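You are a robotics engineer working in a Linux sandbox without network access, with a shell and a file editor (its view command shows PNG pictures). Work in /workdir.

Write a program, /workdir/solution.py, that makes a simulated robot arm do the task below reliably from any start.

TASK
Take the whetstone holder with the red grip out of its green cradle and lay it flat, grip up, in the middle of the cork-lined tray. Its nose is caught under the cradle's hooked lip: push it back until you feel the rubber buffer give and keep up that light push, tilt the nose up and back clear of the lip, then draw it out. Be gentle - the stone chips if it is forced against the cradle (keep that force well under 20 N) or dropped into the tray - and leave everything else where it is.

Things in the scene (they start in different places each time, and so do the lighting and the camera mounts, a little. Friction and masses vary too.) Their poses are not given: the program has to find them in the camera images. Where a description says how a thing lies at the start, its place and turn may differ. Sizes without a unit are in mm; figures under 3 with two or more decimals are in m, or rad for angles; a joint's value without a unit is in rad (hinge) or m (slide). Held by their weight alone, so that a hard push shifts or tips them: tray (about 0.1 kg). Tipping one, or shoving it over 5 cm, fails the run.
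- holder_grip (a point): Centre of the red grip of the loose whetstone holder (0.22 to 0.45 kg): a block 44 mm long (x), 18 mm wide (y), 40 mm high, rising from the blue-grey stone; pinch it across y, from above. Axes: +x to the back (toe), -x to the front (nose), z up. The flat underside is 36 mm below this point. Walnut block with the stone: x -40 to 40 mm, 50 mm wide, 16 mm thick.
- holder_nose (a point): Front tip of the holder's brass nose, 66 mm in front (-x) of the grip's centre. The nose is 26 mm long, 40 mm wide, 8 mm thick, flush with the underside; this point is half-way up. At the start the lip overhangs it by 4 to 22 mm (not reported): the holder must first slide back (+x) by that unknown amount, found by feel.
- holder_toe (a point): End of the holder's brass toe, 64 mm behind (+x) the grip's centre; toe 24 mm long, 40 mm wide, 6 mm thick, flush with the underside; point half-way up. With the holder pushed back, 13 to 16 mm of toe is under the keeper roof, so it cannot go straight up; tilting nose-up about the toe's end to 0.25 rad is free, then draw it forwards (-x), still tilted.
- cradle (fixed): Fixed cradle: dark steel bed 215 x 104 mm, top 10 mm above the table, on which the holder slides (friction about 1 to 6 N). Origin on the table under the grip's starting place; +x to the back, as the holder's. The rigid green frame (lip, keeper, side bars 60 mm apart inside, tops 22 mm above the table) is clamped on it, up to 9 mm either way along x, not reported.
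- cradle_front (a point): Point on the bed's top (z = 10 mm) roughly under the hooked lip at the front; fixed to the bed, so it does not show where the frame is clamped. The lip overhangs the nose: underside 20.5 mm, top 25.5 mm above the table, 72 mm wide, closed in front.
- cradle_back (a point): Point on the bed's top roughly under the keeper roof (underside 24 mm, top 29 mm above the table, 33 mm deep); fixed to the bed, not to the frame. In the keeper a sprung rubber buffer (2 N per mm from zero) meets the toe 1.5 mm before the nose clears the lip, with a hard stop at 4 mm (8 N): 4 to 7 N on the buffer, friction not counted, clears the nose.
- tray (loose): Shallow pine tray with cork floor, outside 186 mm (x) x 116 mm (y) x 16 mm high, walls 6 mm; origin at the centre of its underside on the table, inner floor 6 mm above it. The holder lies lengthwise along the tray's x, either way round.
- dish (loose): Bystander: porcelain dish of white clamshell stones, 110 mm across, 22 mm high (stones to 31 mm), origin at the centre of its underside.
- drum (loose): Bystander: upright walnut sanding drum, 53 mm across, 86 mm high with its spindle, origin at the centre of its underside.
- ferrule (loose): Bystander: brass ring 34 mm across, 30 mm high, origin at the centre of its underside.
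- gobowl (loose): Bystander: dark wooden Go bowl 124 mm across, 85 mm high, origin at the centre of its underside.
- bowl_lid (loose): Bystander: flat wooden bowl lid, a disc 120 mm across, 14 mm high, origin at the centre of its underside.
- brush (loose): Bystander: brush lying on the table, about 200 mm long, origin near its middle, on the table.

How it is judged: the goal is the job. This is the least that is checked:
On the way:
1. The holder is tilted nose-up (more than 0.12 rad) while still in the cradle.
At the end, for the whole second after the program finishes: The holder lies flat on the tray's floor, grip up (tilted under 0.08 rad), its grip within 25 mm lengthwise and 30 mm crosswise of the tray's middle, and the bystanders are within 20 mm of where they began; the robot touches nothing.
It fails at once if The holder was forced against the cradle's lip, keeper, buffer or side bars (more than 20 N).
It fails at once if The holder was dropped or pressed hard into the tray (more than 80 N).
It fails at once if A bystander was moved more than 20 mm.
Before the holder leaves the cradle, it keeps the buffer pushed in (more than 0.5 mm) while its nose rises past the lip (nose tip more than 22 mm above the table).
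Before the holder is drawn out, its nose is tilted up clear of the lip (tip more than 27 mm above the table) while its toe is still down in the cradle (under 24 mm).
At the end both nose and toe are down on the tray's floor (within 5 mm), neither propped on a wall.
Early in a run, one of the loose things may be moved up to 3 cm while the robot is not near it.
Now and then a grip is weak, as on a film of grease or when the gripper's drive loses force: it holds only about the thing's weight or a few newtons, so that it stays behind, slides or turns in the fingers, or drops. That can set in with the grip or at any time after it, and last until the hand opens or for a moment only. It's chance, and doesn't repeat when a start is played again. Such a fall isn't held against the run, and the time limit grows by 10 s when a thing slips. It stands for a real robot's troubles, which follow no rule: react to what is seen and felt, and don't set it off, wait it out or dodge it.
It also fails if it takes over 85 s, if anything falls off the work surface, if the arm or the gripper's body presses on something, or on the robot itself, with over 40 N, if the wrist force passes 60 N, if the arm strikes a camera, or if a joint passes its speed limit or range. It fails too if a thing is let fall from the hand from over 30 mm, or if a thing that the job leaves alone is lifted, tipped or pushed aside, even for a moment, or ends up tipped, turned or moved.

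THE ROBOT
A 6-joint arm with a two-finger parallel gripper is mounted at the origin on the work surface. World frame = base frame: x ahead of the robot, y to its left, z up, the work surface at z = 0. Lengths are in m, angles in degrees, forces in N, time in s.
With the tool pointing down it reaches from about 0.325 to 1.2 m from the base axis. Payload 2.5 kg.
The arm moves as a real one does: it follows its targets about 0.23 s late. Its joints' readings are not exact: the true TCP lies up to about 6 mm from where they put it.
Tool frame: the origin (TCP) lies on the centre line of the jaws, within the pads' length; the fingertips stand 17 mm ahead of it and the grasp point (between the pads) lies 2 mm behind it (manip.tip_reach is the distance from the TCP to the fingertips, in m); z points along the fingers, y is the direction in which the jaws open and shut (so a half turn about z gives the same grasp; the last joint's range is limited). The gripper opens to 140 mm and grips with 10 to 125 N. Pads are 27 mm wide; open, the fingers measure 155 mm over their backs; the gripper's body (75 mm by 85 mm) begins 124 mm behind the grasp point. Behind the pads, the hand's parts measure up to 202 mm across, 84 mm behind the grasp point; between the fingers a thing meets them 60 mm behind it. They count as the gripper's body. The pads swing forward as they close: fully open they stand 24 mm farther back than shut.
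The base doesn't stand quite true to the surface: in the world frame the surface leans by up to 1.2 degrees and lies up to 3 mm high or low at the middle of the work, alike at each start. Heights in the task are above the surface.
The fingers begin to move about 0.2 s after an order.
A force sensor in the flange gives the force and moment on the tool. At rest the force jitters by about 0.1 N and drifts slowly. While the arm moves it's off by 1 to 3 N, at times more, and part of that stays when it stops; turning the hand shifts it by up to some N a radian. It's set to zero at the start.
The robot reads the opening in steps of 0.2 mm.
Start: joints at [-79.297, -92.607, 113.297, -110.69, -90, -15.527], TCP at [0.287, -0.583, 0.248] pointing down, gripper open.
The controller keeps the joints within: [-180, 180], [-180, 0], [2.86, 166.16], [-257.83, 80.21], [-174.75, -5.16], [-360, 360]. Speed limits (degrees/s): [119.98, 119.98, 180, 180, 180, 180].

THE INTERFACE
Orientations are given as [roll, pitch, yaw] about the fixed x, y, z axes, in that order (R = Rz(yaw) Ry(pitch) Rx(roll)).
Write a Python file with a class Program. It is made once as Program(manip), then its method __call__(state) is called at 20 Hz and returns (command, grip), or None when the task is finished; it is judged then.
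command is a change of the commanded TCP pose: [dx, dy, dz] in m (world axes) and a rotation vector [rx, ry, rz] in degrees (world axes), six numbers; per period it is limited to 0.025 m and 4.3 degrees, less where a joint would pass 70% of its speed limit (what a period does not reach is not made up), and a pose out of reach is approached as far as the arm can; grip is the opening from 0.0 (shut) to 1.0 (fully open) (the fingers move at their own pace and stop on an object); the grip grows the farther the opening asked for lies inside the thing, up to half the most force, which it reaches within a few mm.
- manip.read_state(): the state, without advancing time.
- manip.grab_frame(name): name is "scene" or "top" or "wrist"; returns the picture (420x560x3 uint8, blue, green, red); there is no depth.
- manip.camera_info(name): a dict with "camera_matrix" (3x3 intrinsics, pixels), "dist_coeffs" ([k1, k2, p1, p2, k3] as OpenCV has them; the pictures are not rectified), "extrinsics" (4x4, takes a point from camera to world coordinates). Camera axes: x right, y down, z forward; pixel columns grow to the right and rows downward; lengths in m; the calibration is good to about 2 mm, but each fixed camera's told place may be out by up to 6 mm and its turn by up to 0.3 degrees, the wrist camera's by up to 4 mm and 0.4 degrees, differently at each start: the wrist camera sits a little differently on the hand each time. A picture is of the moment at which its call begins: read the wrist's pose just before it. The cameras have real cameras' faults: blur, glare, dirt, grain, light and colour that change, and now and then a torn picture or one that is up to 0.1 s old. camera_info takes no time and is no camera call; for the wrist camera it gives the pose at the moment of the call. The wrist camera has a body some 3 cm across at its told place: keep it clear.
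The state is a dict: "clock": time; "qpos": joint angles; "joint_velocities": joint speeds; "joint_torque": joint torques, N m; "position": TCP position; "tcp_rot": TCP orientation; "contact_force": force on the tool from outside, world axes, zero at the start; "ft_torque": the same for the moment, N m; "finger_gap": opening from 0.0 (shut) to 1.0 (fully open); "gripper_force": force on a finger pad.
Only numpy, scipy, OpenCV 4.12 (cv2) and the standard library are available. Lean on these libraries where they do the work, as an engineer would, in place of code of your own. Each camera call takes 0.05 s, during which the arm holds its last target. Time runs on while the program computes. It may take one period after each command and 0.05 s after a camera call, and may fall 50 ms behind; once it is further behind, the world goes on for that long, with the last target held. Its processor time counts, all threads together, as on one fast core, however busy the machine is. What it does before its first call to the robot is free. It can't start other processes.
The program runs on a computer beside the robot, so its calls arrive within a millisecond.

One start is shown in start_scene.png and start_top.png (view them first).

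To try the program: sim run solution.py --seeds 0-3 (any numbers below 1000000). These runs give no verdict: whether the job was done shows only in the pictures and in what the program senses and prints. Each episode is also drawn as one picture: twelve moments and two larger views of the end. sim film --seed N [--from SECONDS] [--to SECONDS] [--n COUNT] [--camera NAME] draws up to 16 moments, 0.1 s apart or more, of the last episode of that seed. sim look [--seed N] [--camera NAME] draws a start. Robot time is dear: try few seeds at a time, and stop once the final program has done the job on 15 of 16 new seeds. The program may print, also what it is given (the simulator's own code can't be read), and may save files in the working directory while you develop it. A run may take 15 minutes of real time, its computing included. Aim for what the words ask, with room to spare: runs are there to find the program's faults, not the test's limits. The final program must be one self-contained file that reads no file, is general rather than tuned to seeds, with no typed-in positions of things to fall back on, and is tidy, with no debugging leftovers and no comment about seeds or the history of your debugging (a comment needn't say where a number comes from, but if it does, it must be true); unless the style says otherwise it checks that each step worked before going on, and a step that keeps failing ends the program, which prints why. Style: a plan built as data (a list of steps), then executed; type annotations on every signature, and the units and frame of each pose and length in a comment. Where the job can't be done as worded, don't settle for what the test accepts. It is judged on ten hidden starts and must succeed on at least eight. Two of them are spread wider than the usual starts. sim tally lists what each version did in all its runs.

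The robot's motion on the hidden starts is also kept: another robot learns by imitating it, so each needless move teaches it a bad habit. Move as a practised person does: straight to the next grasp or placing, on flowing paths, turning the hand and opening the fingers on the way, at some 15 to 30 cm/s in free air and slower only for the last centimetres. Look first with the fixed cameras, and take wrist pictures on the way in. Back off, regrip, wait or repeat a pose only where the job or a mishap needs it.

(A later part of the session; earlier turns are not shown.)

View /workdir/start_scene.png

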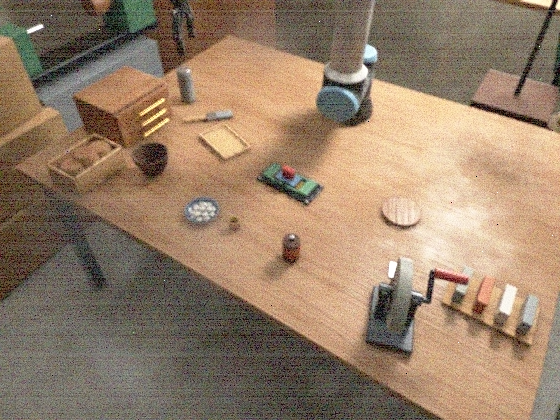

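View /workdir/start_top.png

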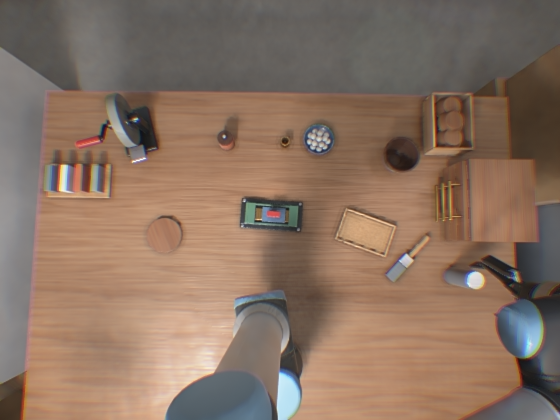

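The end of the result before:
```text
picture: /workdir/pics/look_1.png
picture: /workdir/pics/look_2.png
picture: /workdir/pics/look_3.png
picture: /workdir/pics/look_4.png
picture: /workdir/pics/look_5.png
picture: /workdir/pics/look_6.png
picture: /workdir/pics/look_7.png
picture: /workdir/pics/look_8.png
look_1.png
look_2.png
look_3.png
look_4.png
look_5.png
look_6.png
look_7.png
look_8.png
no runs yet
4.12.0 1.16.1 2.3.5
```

```bash
cd /workdir; python3 -c "
import cv2,numpy as np
im=[cv2.imread(f'pics/look_{i}.png') for i in range(1,9)]
print([i.shape for i in im])
im=[cv2.resize(i,(560,420)) for i in im]
im.append(im[0]*0)
cv2.imwrite('m.png',np.vstack([np.hstack(im[i:i+3]) for i in (0,3,6)]))"
```

View /workdir/m.png

```text
[(420, 560, 3), (420, 560, 3), (420, 560, 3), (420, 560, 3), (420, 560, 3), (420, 560, 3), (420, 560, 3), (420, 560, 3)]
```

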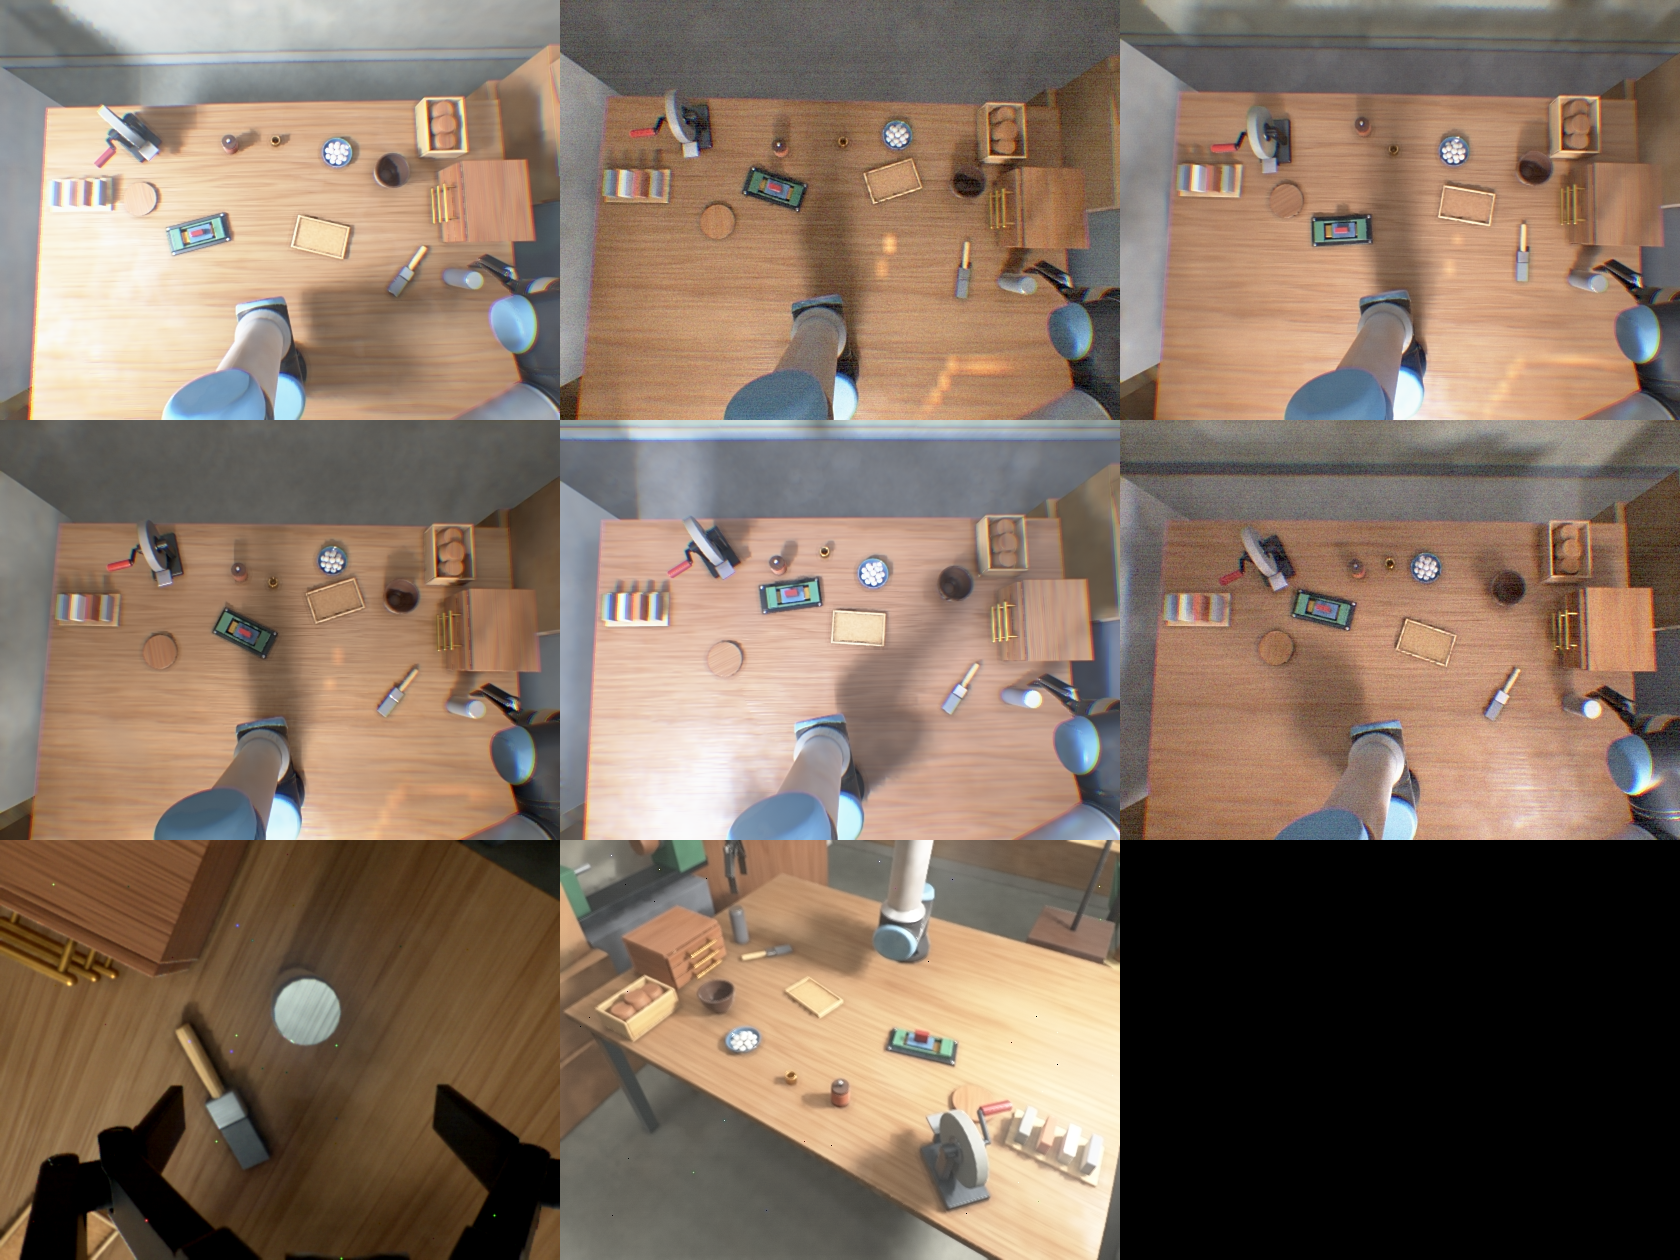

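```bash
cd /workdir; mkdir -p d; cat > probe.py <<'E'
import numpy as np, pickle, time
class Program:
    def __init__(s,m):
        s.m=m; s.n=0
        print(m.tip_reach,[a for a in dir(m) if not a.startswith('_')])
    def __call__(s,st):
        np.set_printoptions(precision=4,suppress=True)
        print(st)
        D={'st':st}
        for c in ('top','scene','wrist'):
            D[c]=(s.m.camera_info(c),[s.m.grab_frame(c) for _ in range(3)]); print(c,D[c][0])
        pickle.dump(D,open(f'/workdir/d/p_{int(time.time()*1000)}.pkl','wb'))
        return None
E
sim run probe.py --seeds 1-2; ls d pics
```

```text
seed 1: ran (1.75 s)
  peaks (forces smoothed over 0.04 s; joint_speed as a share of its limit): {'wrist_N': 0.03, 'joint_speed': 0.0}
  printed:
    0.017 ['IKError', 'camera_info', 'grab_frame', 'read_state', 'tip_reach']
    {'clock': 0.0, 'qpos': array([ -79.2973,  -92.6071,  113.2967, -110.6898,  -90.0002,  -15.5271]), 'joint_velocities': array([-0.0247,  0.0169, -0.0917,  0.028 ,  0.1237,  0.0812]), 'joint_torque': array([ -0.7033, -40.8169, -44.5006,  -4.2764,  -0.0191,   0.029 ]), 'position': array([ 0.2873, -0.5831,  0.2482]), 'tcp_rot': array([179.9997,  -0.0002, -63.7702]), 'contact_force': array([0., 0., 0.]), 'ft_torque': array([0.0132, 0.0088, 0.005 ]), 'gripper_force': 0.0, 'finger_gap': 1.0005714285714284}
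    top {'camera_matrix': array([[341.2937,   0.    , 281.1888],
           [  0.    , 340.9525, 210.3487],
           [  0.    ,   0.    ,   1.    ]]), 'dist_coeffs': array([-0.0533,  0.0613,  0.0001,  0.0002, -0.0203]), 'extrinsics': array([[-0.02  , -0.9919,  0.1251,  0.3903],
           [-0.9998,  0.0205,  0.0028, -0.0163],
           [-0.0054, -0.125 , -0.9921,  1.2107],
           [ 0.    ,  0.    ,  0.    ,  1.    ]])}
    scene {'camera_matrix': array([[430.85  ,   0.    , 278.7125],
           [  0.    , 430.85  , 175.375 ],
           [  0.    ,   0.    ,   1.    ]]), 'dist_coeffs': array([ 0.16, -0.22,  0.  ,  0.  ,  0.  ]), 'extrinsics': array([[-0.516 ,  0.6015, -0.6099,  1.4025],
           [ 0.8566,  0.3612, -0.3685,  0.5262],
           [-0.0014, -0.7126, -0.7016,  1.047 ],
           [ 0.    ,  0.    ,  0.    ,  1.    ]])}
    wrist {'camera_matrix': array([[381.7333,   0.    , 279.5   ],
           [  0.    , 383.3783, 209.5   ],
           [  0.    ,   0.    ,   1.    ]]), 'dist_coeffs': array([-0.0518,  0.055 ,  0.    ,  0.    ,  0.    ]), 'extrinsics': array([[-0.897 , -0.4288, -0.1074,  0.3416],
           [-0.442 ,  0.8704,  0.217 , -0.6462],
           [ 0.0005,  0.2421, -0.9702,  0.4556],
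           [ 0.    ,  0.    ,  0.    ,  1.    ]])}
seed 2: ran (1.75 s)
  peaks (forces smoothed over 0.04 s; joint_speed as a share of its limit): {'wrist_N': 0.03, 'joint_speed': 0.0}
  printed:
    0.017 ['IKError', 'camera_info', 'grab_frame', 'read_state', 'tip_reach']
    {'clock': 0.0, 'qpos': array([ -79.2972,  -92.6071,  113.2967, -110.6897,  -90.0003,  -15.5271]), 'joint_velocities': array([-0.0383, -0.0511,  0.0707,  0.0718,  0.0709, -0.0941]), 'joint_torque': array([ -0.71  , -40.8445, -44.5173,  -4.2817,  -0.051 ,  -0.0228]), 'position': array([ 0.2873, -0.5831,  0.2482]), 'tcp_rot': array([179.9997,  -0.    , -63.7702]), 'contact_force': array([0., 0., 0.]), 'ft_torque': array([-0.0002,  0.0019,  0.0014]), 'gripper_force': 0.0, 'finger_gap': 1.0005714285714284}
    top {'camera_matrix': array([[341.2937,   0.    , 281.1888],
           [  0.    , 340.9525, 210.3487],
           [  0.    ,   0.    ,   1.    ]]), 'dist_coeffs': array([-0.0533,  0.0613,  0.0001,  0.0002, -0.0203]), 'extrinsics': array([[ 0.0141, -0.9926,  0.1206,  0.4016],
           [-0.9996, -0.0169, -0.0225,  0.0007],
           [ 0.0244, -0.1202, -0.9924,  1.2162],
           [ 0.    ,  0.    ,  0.    ,  1.    ]])}
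    scene {'camera_matrix': array([[430.85  ,   0.    , 278.7125],
           [  0.    , 430.85  , 175.375 ],
           [  0.    ,   0.    ,   1.    ]]), 'dist_coeffs': array([ 0.16, -0.22,  0.  ,  0.  ,  0.  ]), 'extrinsics': array([[-0.5289,  0.6041, -0.5961,  1.4185],
           [ 0.8483,  0.3552, -0.3927,  0.5537],
           [-0.0255, -0.7134, -0.7003,  1.0715],
           [ 0.    ,  0.    ,  0.    ,  1.    ]])}
    wrist {'camera_matrix': array([[381.7333,   0.    , 279.5   ],
           [  0.    , 383.3783, 209.5   ],
           [  0.    ,   0.    ,   1.    ]]), 'dist_coeffs': array([-0.0518,  0.055 ,  0.    ,  0.    ,  0.    ]), 'extrinsics': array([[-0.897 , -0.4288, -0.1074,  0.3416],
           [-0.442 ,  0.8704,  0.217 , -0.6462],
           [ 0.0005,  0.2421, -0.9702,  0.4556],
           [ 0.    ,  0.    ,  0.    ,  1.    ]])}
2 run
d:
p_1799221124587.pkl
p_1799221124943.pkl

pics:
look_1.png
look_2.png
look_3.png
look_4.png
look_5.png
look_6.png
look_7.png
look_8.png
```

```bash
cd /workdir; python3 -c "
import cv2,numpy as np
c=[(198,234),(215,188),(222,230),(245,212),(231,175),(204,189)]
t=[(321,237),(333,181),(347,205),(335,180),(299,208),(306,222)]
o=[];p=[]
for i in range(6):
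    im=cv2.imread(f'pics/look_{i+1}.png')
    for l,(x,y) in ((o,c[i]),(p,t[i])):
        l.append(cv2.resize(im[y-30:y+30,x-45:x+45],None,fx=6,fy=6,interpolation=cv2.INTER_CUBIC))
o+=p
cv2.imwrite('m.png',np.vstack([np.hstack(o[i:i+3]) for i in (0,3,6,9)]))"
```

View /workdir/m.png

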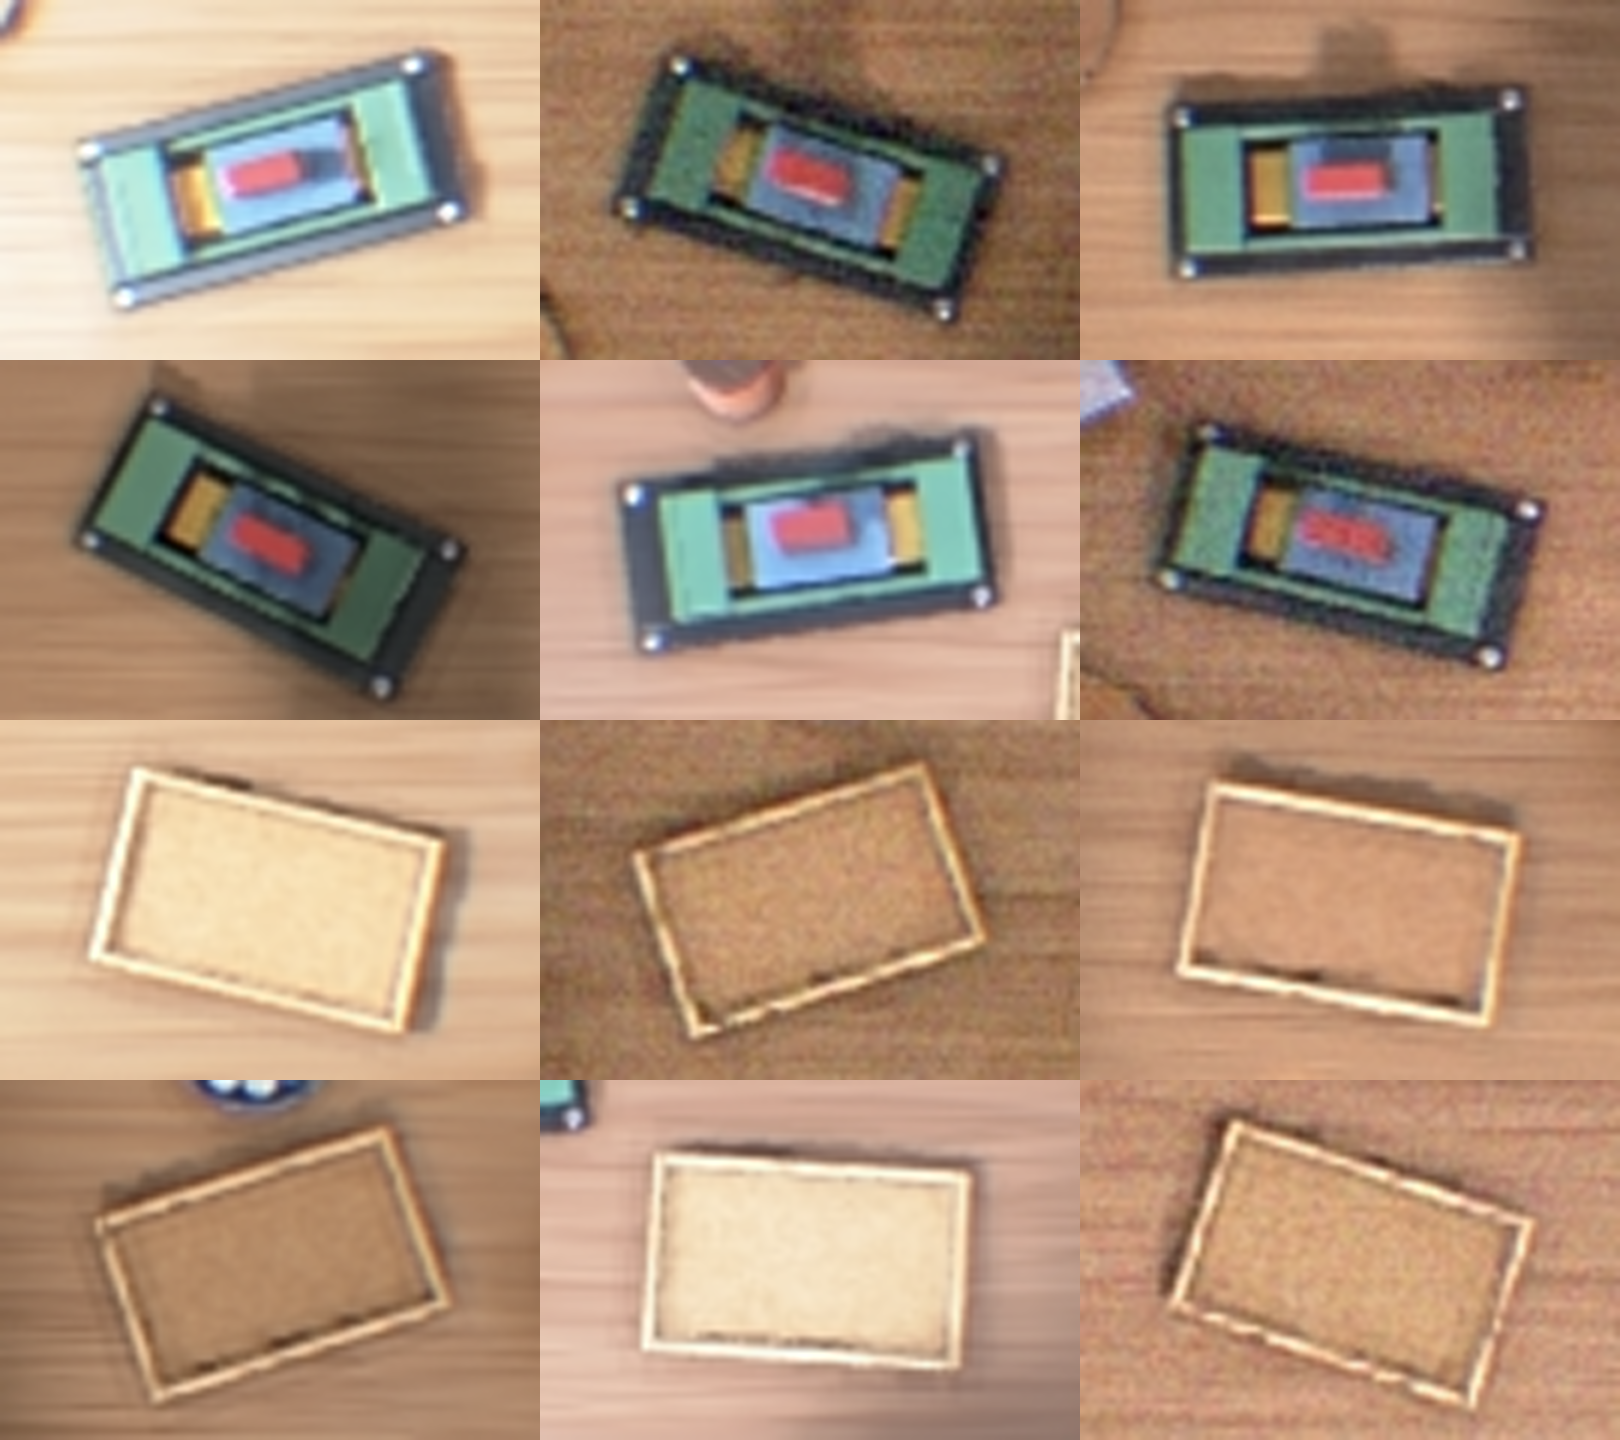

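```bash
cd /workdir; mkdir -p looks; for s in $(seq 100 147); do p=$(sim look --seed $s --camera top | awk '{print $2}'); mv $p looks/top_$s.png; done; python3 -c "
import cv2,numpy as np,glob
im=[cv2.imread(f)[70:330,100:480] for f in sorted(glob.glob('looks/top*'))]
im=[cv2.resize(i,None,fx=.75,fy=.75,interpolation=cv2.INTER_AREA) for i in im]
cv2.imwrite('m.png',np.vstack([np.hstack(im[i:i+6]) for i in range(0,48,6)]))"; sim tally
```

View /workdir/m.png

```text
version 1, probe.py: 2 runs, on seeds 1-2; peak wrist force 0 N, highest fall 0 mm, largest shift of a thing to be left alone 0 mm
The program as it stands hasn't run.
```

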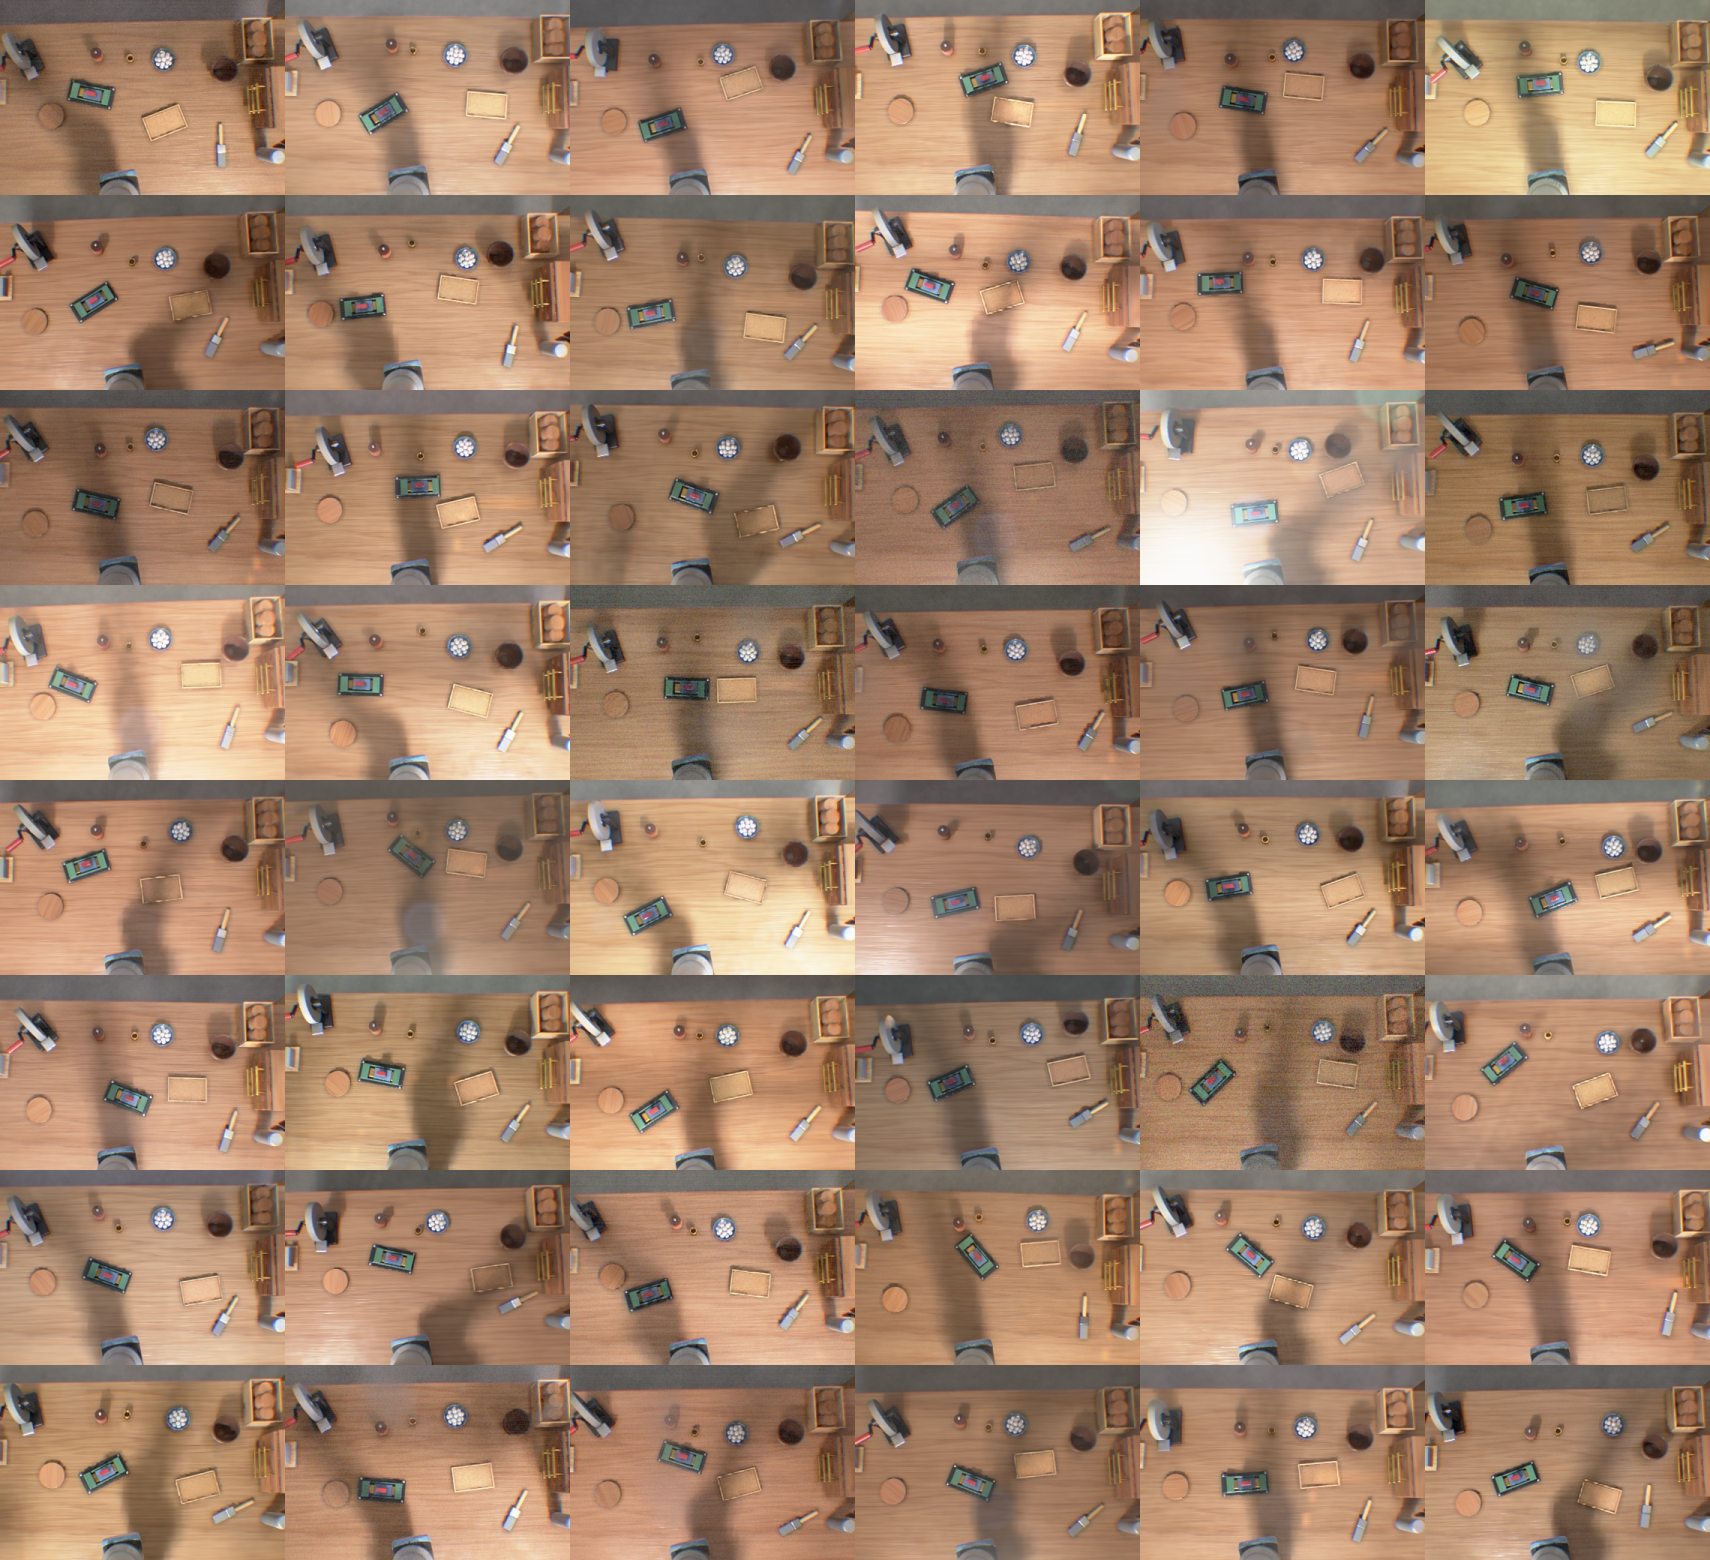

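```bash
cd /workdir; cat > vis.py <<'E'
import numpy as np, cv2
from dataclasses import dataclass
from scipy.spatial.transform import Rotation as Rot
@dataclass
class Shot:
    image: np.ndarray
    K: np.ndarray
    dist: np.ndarray
    T: np.ndarray
    def project(self, pts):
        c=(pts-self.T[:3,3])@self.T[:3,:3]
        n=c[...,:2]/np.maximum(c[...,2:],1e-3)
        x,y=n[...,0],n[...,1]; r2=np.minimum(x*x+y*y,1.2)
        k1,k2,p1,p2,k3=self.dist
        g=1+r2*(k1+r2*(k2+r2*k3))
        u=x*g+2*p1*x*y+p2*(r2+2*x*x); v=y*g+p1*(r2+2*y*y)+2*p2*x*y
        return np.stack([self.K[0,0]*u+self.K[0,2],self.K[1,1]*v+self.K[1,2]],-1)
    def plan(self, centre, half, step, yaw=0.):
        a=np.arange(-half[0],half[0]+step/2,step); b=np.arange(-half[1],half[1]+step/2,step)
        A,B=np.meshgrid(a,b); c,s=np.cos(yaw),np.sin(yaw)
        P=np.stack([centre[0]+c*A-s*B,centre[1]+s*A+c*B,np.full_like(A,centre[2])],-1)
        uv=self.project(P).astype(np.float32)
        return cv2.remap(self.image,uv,None,cv2.INTER_LINEAR,borderMode=cv2.BORDER_REPLICATE).astype(np.float32),P
def search(feature,P,step,boxes,dang=4):
    h,w=feature.shape; best=(-9,)
    for ang in np.radians(np.arange(0,180,dang)):
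        c,s=np.cos(ang),np.sin(ang); sc=None
        for (x,y,lx,ly) in boxes:
            pass
E
cat > t1.py <<'E'
from vis import *
import pickle,glob,time
D=pickle.load(open(sorted(glob.glob('d/p_*'))[0],'rb')); ci=D['top'][0]
STEP=.004
def search(f,P,boxes,dang):
    h,w=f.shape; n=int(np.hypot(h,w)); best=(-9,)
    for ang in np.arange(0,180,dang):
        M=cv2.getRotationMatrix2D((w/2,h/2),float(ang),1); M[:,2]+=(n/2-w/2,n/2-h/2)
        r=cv2.warpAffine(f,M,(n,n),borderValue=0)
        parts=[np.roll(cv2.blur(r,(2*round(lx/STEP/2)+1,2*round(ly/STEP/2)+1)),(-round(y/STEP),-round(x/STEP)),(0,1)) for x,y,lx,ly in boxes]
        sc=np.minimum.reduce(parts)+.25*sum(parts)/len(parts)
        _,v,_,loc=cv2.minMaxLoc(sc)
        if v>best[0]:
            p=cv2.invertAffineTransform(M)@[*loc,1]; best=(v,P[0,0]+[p[0]*STEP,p[1]*STEP,0],np.radians(ang))
    return best
out=[]
for f in sorted(glob.glob('looks/top*'))+['start_top.png']*0:
    im=cv2.imread(f); s=Shot(im,ci['camera_matrix'],ci['dist_coeffs'],ci['extrinsics'])
    t=time.process_time()
    pl,P=s.plan((.6,0,.02),(.35,.55),STEP)
    b=cv2.GaussianBlur(pl,(0,0),1)
    g=(b[...,1]-np.maximum(b[...,0],b[...,2]))/(b.sum(2)+30)
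    c=search(g,P,[(.08,0,.024,.056),(-.08,0,.024,.056)],6)
    L=np.log(pl[...,1]+pl[...,2]+20)
    r=np.clip(L-cv2.GaussianBlur(L,(0,0),1.5),-.08,.08)
    tr=search(r,P,[(.09,0,0,.1),(-.09,0,0,.1),(0,.055,.17,0),(0,-.055,.17,0)],3)
    print(f,round(c[0],3),round(np.degrees(c[2])),round(tr[0],3),round(time.process_time()-t,2))
    for (v,p,a),(lx,ly) in((c,(.1075,.052)),(tr,(.093,.058))):
        R=Rot.from_euler('z',a).as_matrix()
        q=s.project(np.array([[lx,ly,0],[lx,-ly,0],[-lx,-ly,0],[-lx,ly,0]])@R.T+p)
        cv2.polylines(im,[q.round().astype(np.int32)],True,(255,0,0),1)
    out.append(cv2.resize(im[70:330,100:480],None,fx=.75,fy=.75,interpolation=cv2.INTER_AREA))
cv2.imwrite('m.png',np.vstack([np.hstack(out[i:i+6]) for i in range(0,48,6)]))
E
python3 t1.py
```

View /workdir/m.png

```text
looks/top_100.png 0.072 78 0.049 0.25
looks/top_101.png 0.051 126 0.034 0.27
looks/top_102.png 0.051 108 0.047 0.26
looks/top_103.png 0.061 108 0.031 0.29
looks/top_104.png 0.068 78 0.047 0.29
looks/top_105.png 0.089 96 0.03 0.27
looks/top_106.png 0.056 126 0.052 0.2
looks/top_107.png 0.063 96 0.042 0.23
looks/top_108.png 0.064 102 0.047 0.22
looks/top_109.png 0.064 72 0.046 0.22
looks/top_110.png 0.057 96 0.051 0.26
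looks/top_111.png 0.084 78 0.046 0.29
looks/top_112.png 0.054 78 0.041 0.25
looks/top_113.png 0.05 90 0.046 0.23
looks/top_114.png 0.062 72 0.045 0.22
looks/top_115.png 0.048 126 0.024 0.27
looks/top_116.png 0.011 96 0.018 0.31
looks/top_117.png 0.088 102 0.057 0.29
looks/top_118.png 0.051 66 0.04 0.23
looks/top_119.png 0.061 84 0.053 0.22
looks/top_120.png 0.071 90 0.056 0.28
looks/top_121.png 0.062 84 0.05 0.24
looks/top_122.png 0.052 102 0.036 0.23
looks/top_123.png 0.072 78 0.053 0.25
looks/top_124.png 0.076 108 0.041 0.25
looks/top_125.png 0.048 54 0.02 0.23
looks/top_126.png 0.061 120 0.041 0.27
looks/top_127.png 0.027 108 0.035 0.28
looks/top_128.png 0.048 102 0.037 0.27
looks/top_129.png 0.047 114 0.039 0.25
looks/top_130.png 0.047 72 0.036 0.21
looks/top_131.png 0.076 78 0.057 0.25
looks/top_132.png 0.071 126 0.045 0.28
looks/top_133.png 0.048 114 0.033 0.26
looks/top_134.png 0.075 132 0.051 0.3
looks/top_135.png 0.052 132 0.037 0.28
looks/top_136.png 0.046 72 0.035 0.31
looks/top_137.png 0.065 78 0.056 0.23
looks/top_138.png 0.059 108 0.044 0.29
looks/top_139.png 0.081 36 0.042 0.27
looks/top_140.png 0.063 48 0.037 0.26
looks/top_141.png 0.068 54 0.05 0.28
looks/top_142.png 0.079 120 0.032 0.27
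looks/top_143.png 0.046 84 0.023 0.25
looks/top_144.png 0.053 72 0.037 0.21
looks/top_145.png 0.044 72 0.032 0.31
looks/top_146.png 0.056 96 0.052 0.26
looks/top_147.png 0.071 114 0.051 0.26
```

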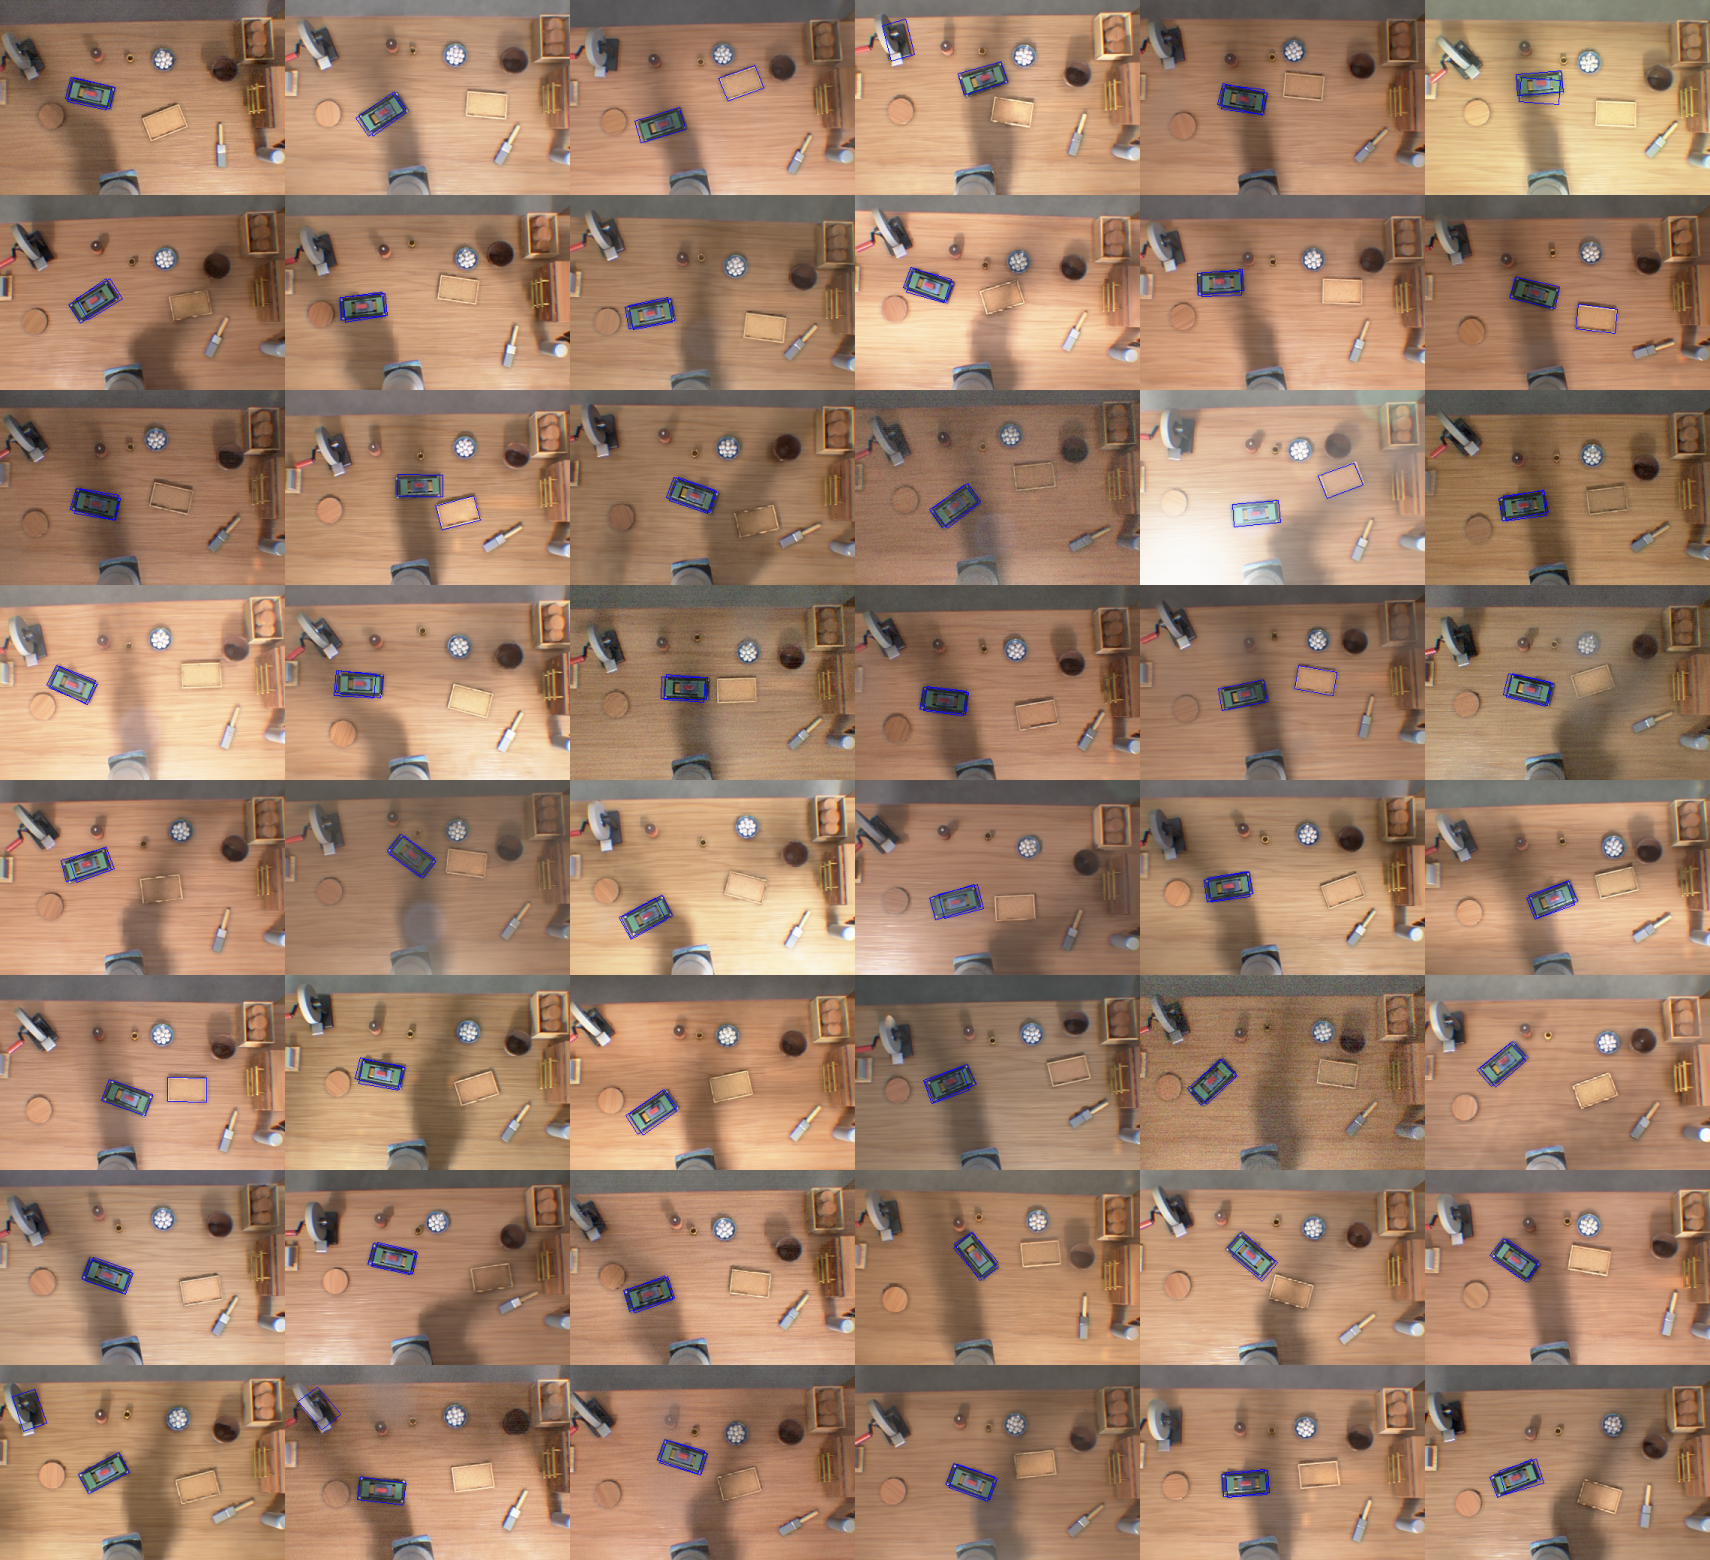

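```bash
cd /workdir; python3 - <<'E'
s=open('t1.py').read()
s=s.replace("r=np.clip(L-cv2.GaussianBlur(L,(0,0),1.5),-.08,.08)","""r=np.minimum(cv2.morphologyEx(L,cv2.MORPH_TOPHAT,np.ones((4,4),np.uint8)),.15)
    r=np.minimum(L-cv2.morphologyEx(L,cv2.MORPH_OPEN,np.ones((5,5),np.uint8)),.15)
    r-=cv2.blur(r,(7,7))
    r[b[...,2]<b[...,0]*1.03]=-.03""")
s=s.replace("    print(f,","    i=np.hypot(*(P[...,:2]-tr[1][:2]).transpose(2,0,1))<.11; r[i]=0; t2=search(r,P,[(.09,0,0,.1),(-.09,0,0,.1),(0,.055,.17,0),(0,-.055,.17,0)],3)\n    print(round(t2[0],3),f,")
open('t1.py','w').write(s)
E
python3 t1.py
cat vis.py | sed '/^def search/,$d' > probe2.py; sed -n '/^STEP/,/return best/p' t1.py >> probe2.py; cat >> probe2.py <<'E'
import pickle,time
class Program:
    def __init__(s,m):
        s.m=m; s.g=s.run(); s.shots=[]; s.log=[]
    def shot(s,n):
        st=s.m.read_state(); ci=s.m.camera_info(n); im=s.m.grab_frame(n)
        s.shots.append((n,st,ci,im)); return Shot(im,ci['camera_matrix'],ci['dist_coeffs'],ci['extrinsics'])
    def go(s,p,R,T,grip,every):
        p0,R0=s.p.copy(),s.R; n=int(T*20); rv=(R*R0.inv()).as_rotvec()
        for i in range(1,n+1):
            u=i/n; u=u*u*(3-2*u); q=p0+(p-p0)*u; Q=Rot.from_rotvec(rv*u)*R0
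            c=np.r_[q-s.p,(Q*s.R.inv()).as_rotvec(degrees=True)]; s.p,s.R=q,Q
            if i%every==0: s.shot('wrist')
            yield c,grip
    def run(s):
        s.p=s.st['position'].copy(); s.R=Rot.from_euler('xyz',s.st['tcp_rot'],degrees=True)
        sh=s.shot('top'); s.shot('scene'); pl,P=sh.plan((.6,0,.02),(.35,.55),STEP)
        b=cv2.GaussianBlur(pl,(0,0),1); g=(b[...,1]-np.maximum(b[...,0],b[...,2]))/(b.sum(2)+30)
        v,p,a=search(g,P,[(.08,0,.024,.056),(-.08,0,.024,.056)],4); print(v,p,a)
        R=Rot.from_euler('xyz',[np.pi,0,a-np.pi])
        yield from s.go(np.r_[p[:2],.17],R,3.2,.36,6)
        yield from s.go(np.r_[p[:2],.095],R,1,.36,4)
        yield from s.go(np.r_[p[:2],.095],R,.6,.36,6)
        s.shot('top'); s.shot('scene')
        yield from s.go(np.r_[p[:2],.105],R,1.,.13,10)
        pickle.dump((s.shots,s.log,(p,a)),open(f'/workdir/d/a_{int(time.time()*1000)}.pkl','wb'))
    def __call__(s,st):
        s.st=st; r=next(s.g,None); s.log.append((st,s.p.copy())); return r
E
sim run probe2.py --seeds 1-3
```

View /workdir/m.png

```text
0.013 looks/top_100.png 0.072 78 0.053 0.44
0.008 looks/top_101.png 0.051 126 0.013 0.52
0.011 looks/top_102.png 0.051 108 0.075 0.5
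0.007 looks/top_103.png 0.061 108 0.041 0.42
0.006 looks/top_104.png 0.068 78 0.032 0.43
0.008 looks/top_105.png 0.089 96 0.009 0.46
0.009 looks/top_106.png 0.056 126 0.029 0.4
0.009 looks/top_107.png 0.063 96 0.066 0.44
0.006 looks/top_108.png 0.064 102 0.012 0.44
0.007 looks/top_109.png 0.064 72 0.032 0.41
0.011 looks/top_110.png 0.057 96 0.017 0.43
0.009 looks/top_111.png 0.084 78 0.052 0.44
0.011 looks/top_112.png 0.054 78 0.039 0.41
0.009 looks/top_113.png 0.05 90 0.073 0.44
0.007 looks/top_114.png 0.062 72 0.028 0.53
0.011 looks/top_115.png 0.048 126 0.015 0.58
0.006 looks/top_116.png 0.011 96 0.008 0.56
0.011 looks/top_117.png 0.088 102 0.029 0.59
0.005 looks/top_118.png 0.051 66 0.007 0.6
0.006 looks/top_119.png 0.061 84 0.011 0.54
0.013 looks/top_120.png 0.071 90 0.057 0.7
0.012 looks/top_121.png 0.062 84 0.04 0.74
0.008 looks/top_122.png 0.052 102 0.065 0.6
0.011 looks/top_123.png 0.072 78 0.063 0.45
0.005 looks/top_124.png 0.076 108 0.045 0.51
0.007 looks/top_125.png 0.048 54 0.019 0.45
0.008 looks/top_126.png 0.061 120 0.021 0.54
0.006 looks/top_127.png 0.027 108 0.053 0.48
0.008 looks/top_128.png 0.048 102 0.026 0.38
0.01 looks/top_129.png 0.047 114 0.011 0.43
0.008 looks/top_130.png 0.047 72 0.058 0.5
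0.014 looks/top_131.png 0.076 78 0.045 0.4
0.009 looks/top_132.png 0.071 126 0.045 0.38
0.007 looks/top_133.png 0.048 114 0.031 0.41
0.019 looks/top_134.png 0.075 132 0.033 0.4
0.008 looks/top_135.png 0.052 132 0.052 0.43
0.011 looks/top_136.png 0.046 72 0.011 0.37
0.007 looks/top_137.png 0.065 78 0.048 0.57
0.012 looks/top_138.png 0.059 108 0.052 0.42
0.01 looks/top_139.png 0.081 36 0.051 0.45
0.006 looks/top_140.png 0.063 48 0.041 0.4
0.007 looks/top_141.png 0.068 54 0.014 0.43
0.008 looks/top_142.png 0.079 120 0.011 0.42
0.012 looks/top_143.png 0.046 84 0.021 0.55
0.01 looks/top_144.png 0.053 72 0.041 0.51
0.007 looks/top_145.png 0.044 72 0.017 0.43
0.008 looks/top_146.png 0.056 96 0.076 0.47
0.008 looks/top_147.png 0.071 114 0.052 0.47
seed 1: ran (8.25 s)
  peaks (forces smoothed over 0.04 s; joint_speed as a share of its limit): {'wrist_N': 1.55, 'joint_speed': 0.47}
  printed:
    0.013266051188111305 [0.46092555 0.28378361 0.02      ] 1.7453292519943295
seed 2: ran (8.25 s)
  peaks (forces smoothed over 0.04 s; joint_speed as a share of its limit): {'wrist_N': 1.48, 'joint_speed': 0.37}
  printed:
    0.07382883131504059 [0.62571313 0.21089636 0.02      ] 1.2566370614359172
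seed 3: ran (8.25 s)
  peaks (forces smoothed over 0.04 s; joint_speed as a share of its limit): {'wrist_N': 1.45, 'joint_speed': 0.42}
  printed:
    0.0597396120429039 [0.45233881 0.21890904 0.02      ] 1.6057029118347832
seed 1 drawn, picture: /workdir/pics/film_5_1.png
seed 2 drawn, picture: /workdir/pics/film_5_2.png
seed 3 drawn, picture: /workdir/pics/film_5_3.png
3 run
```

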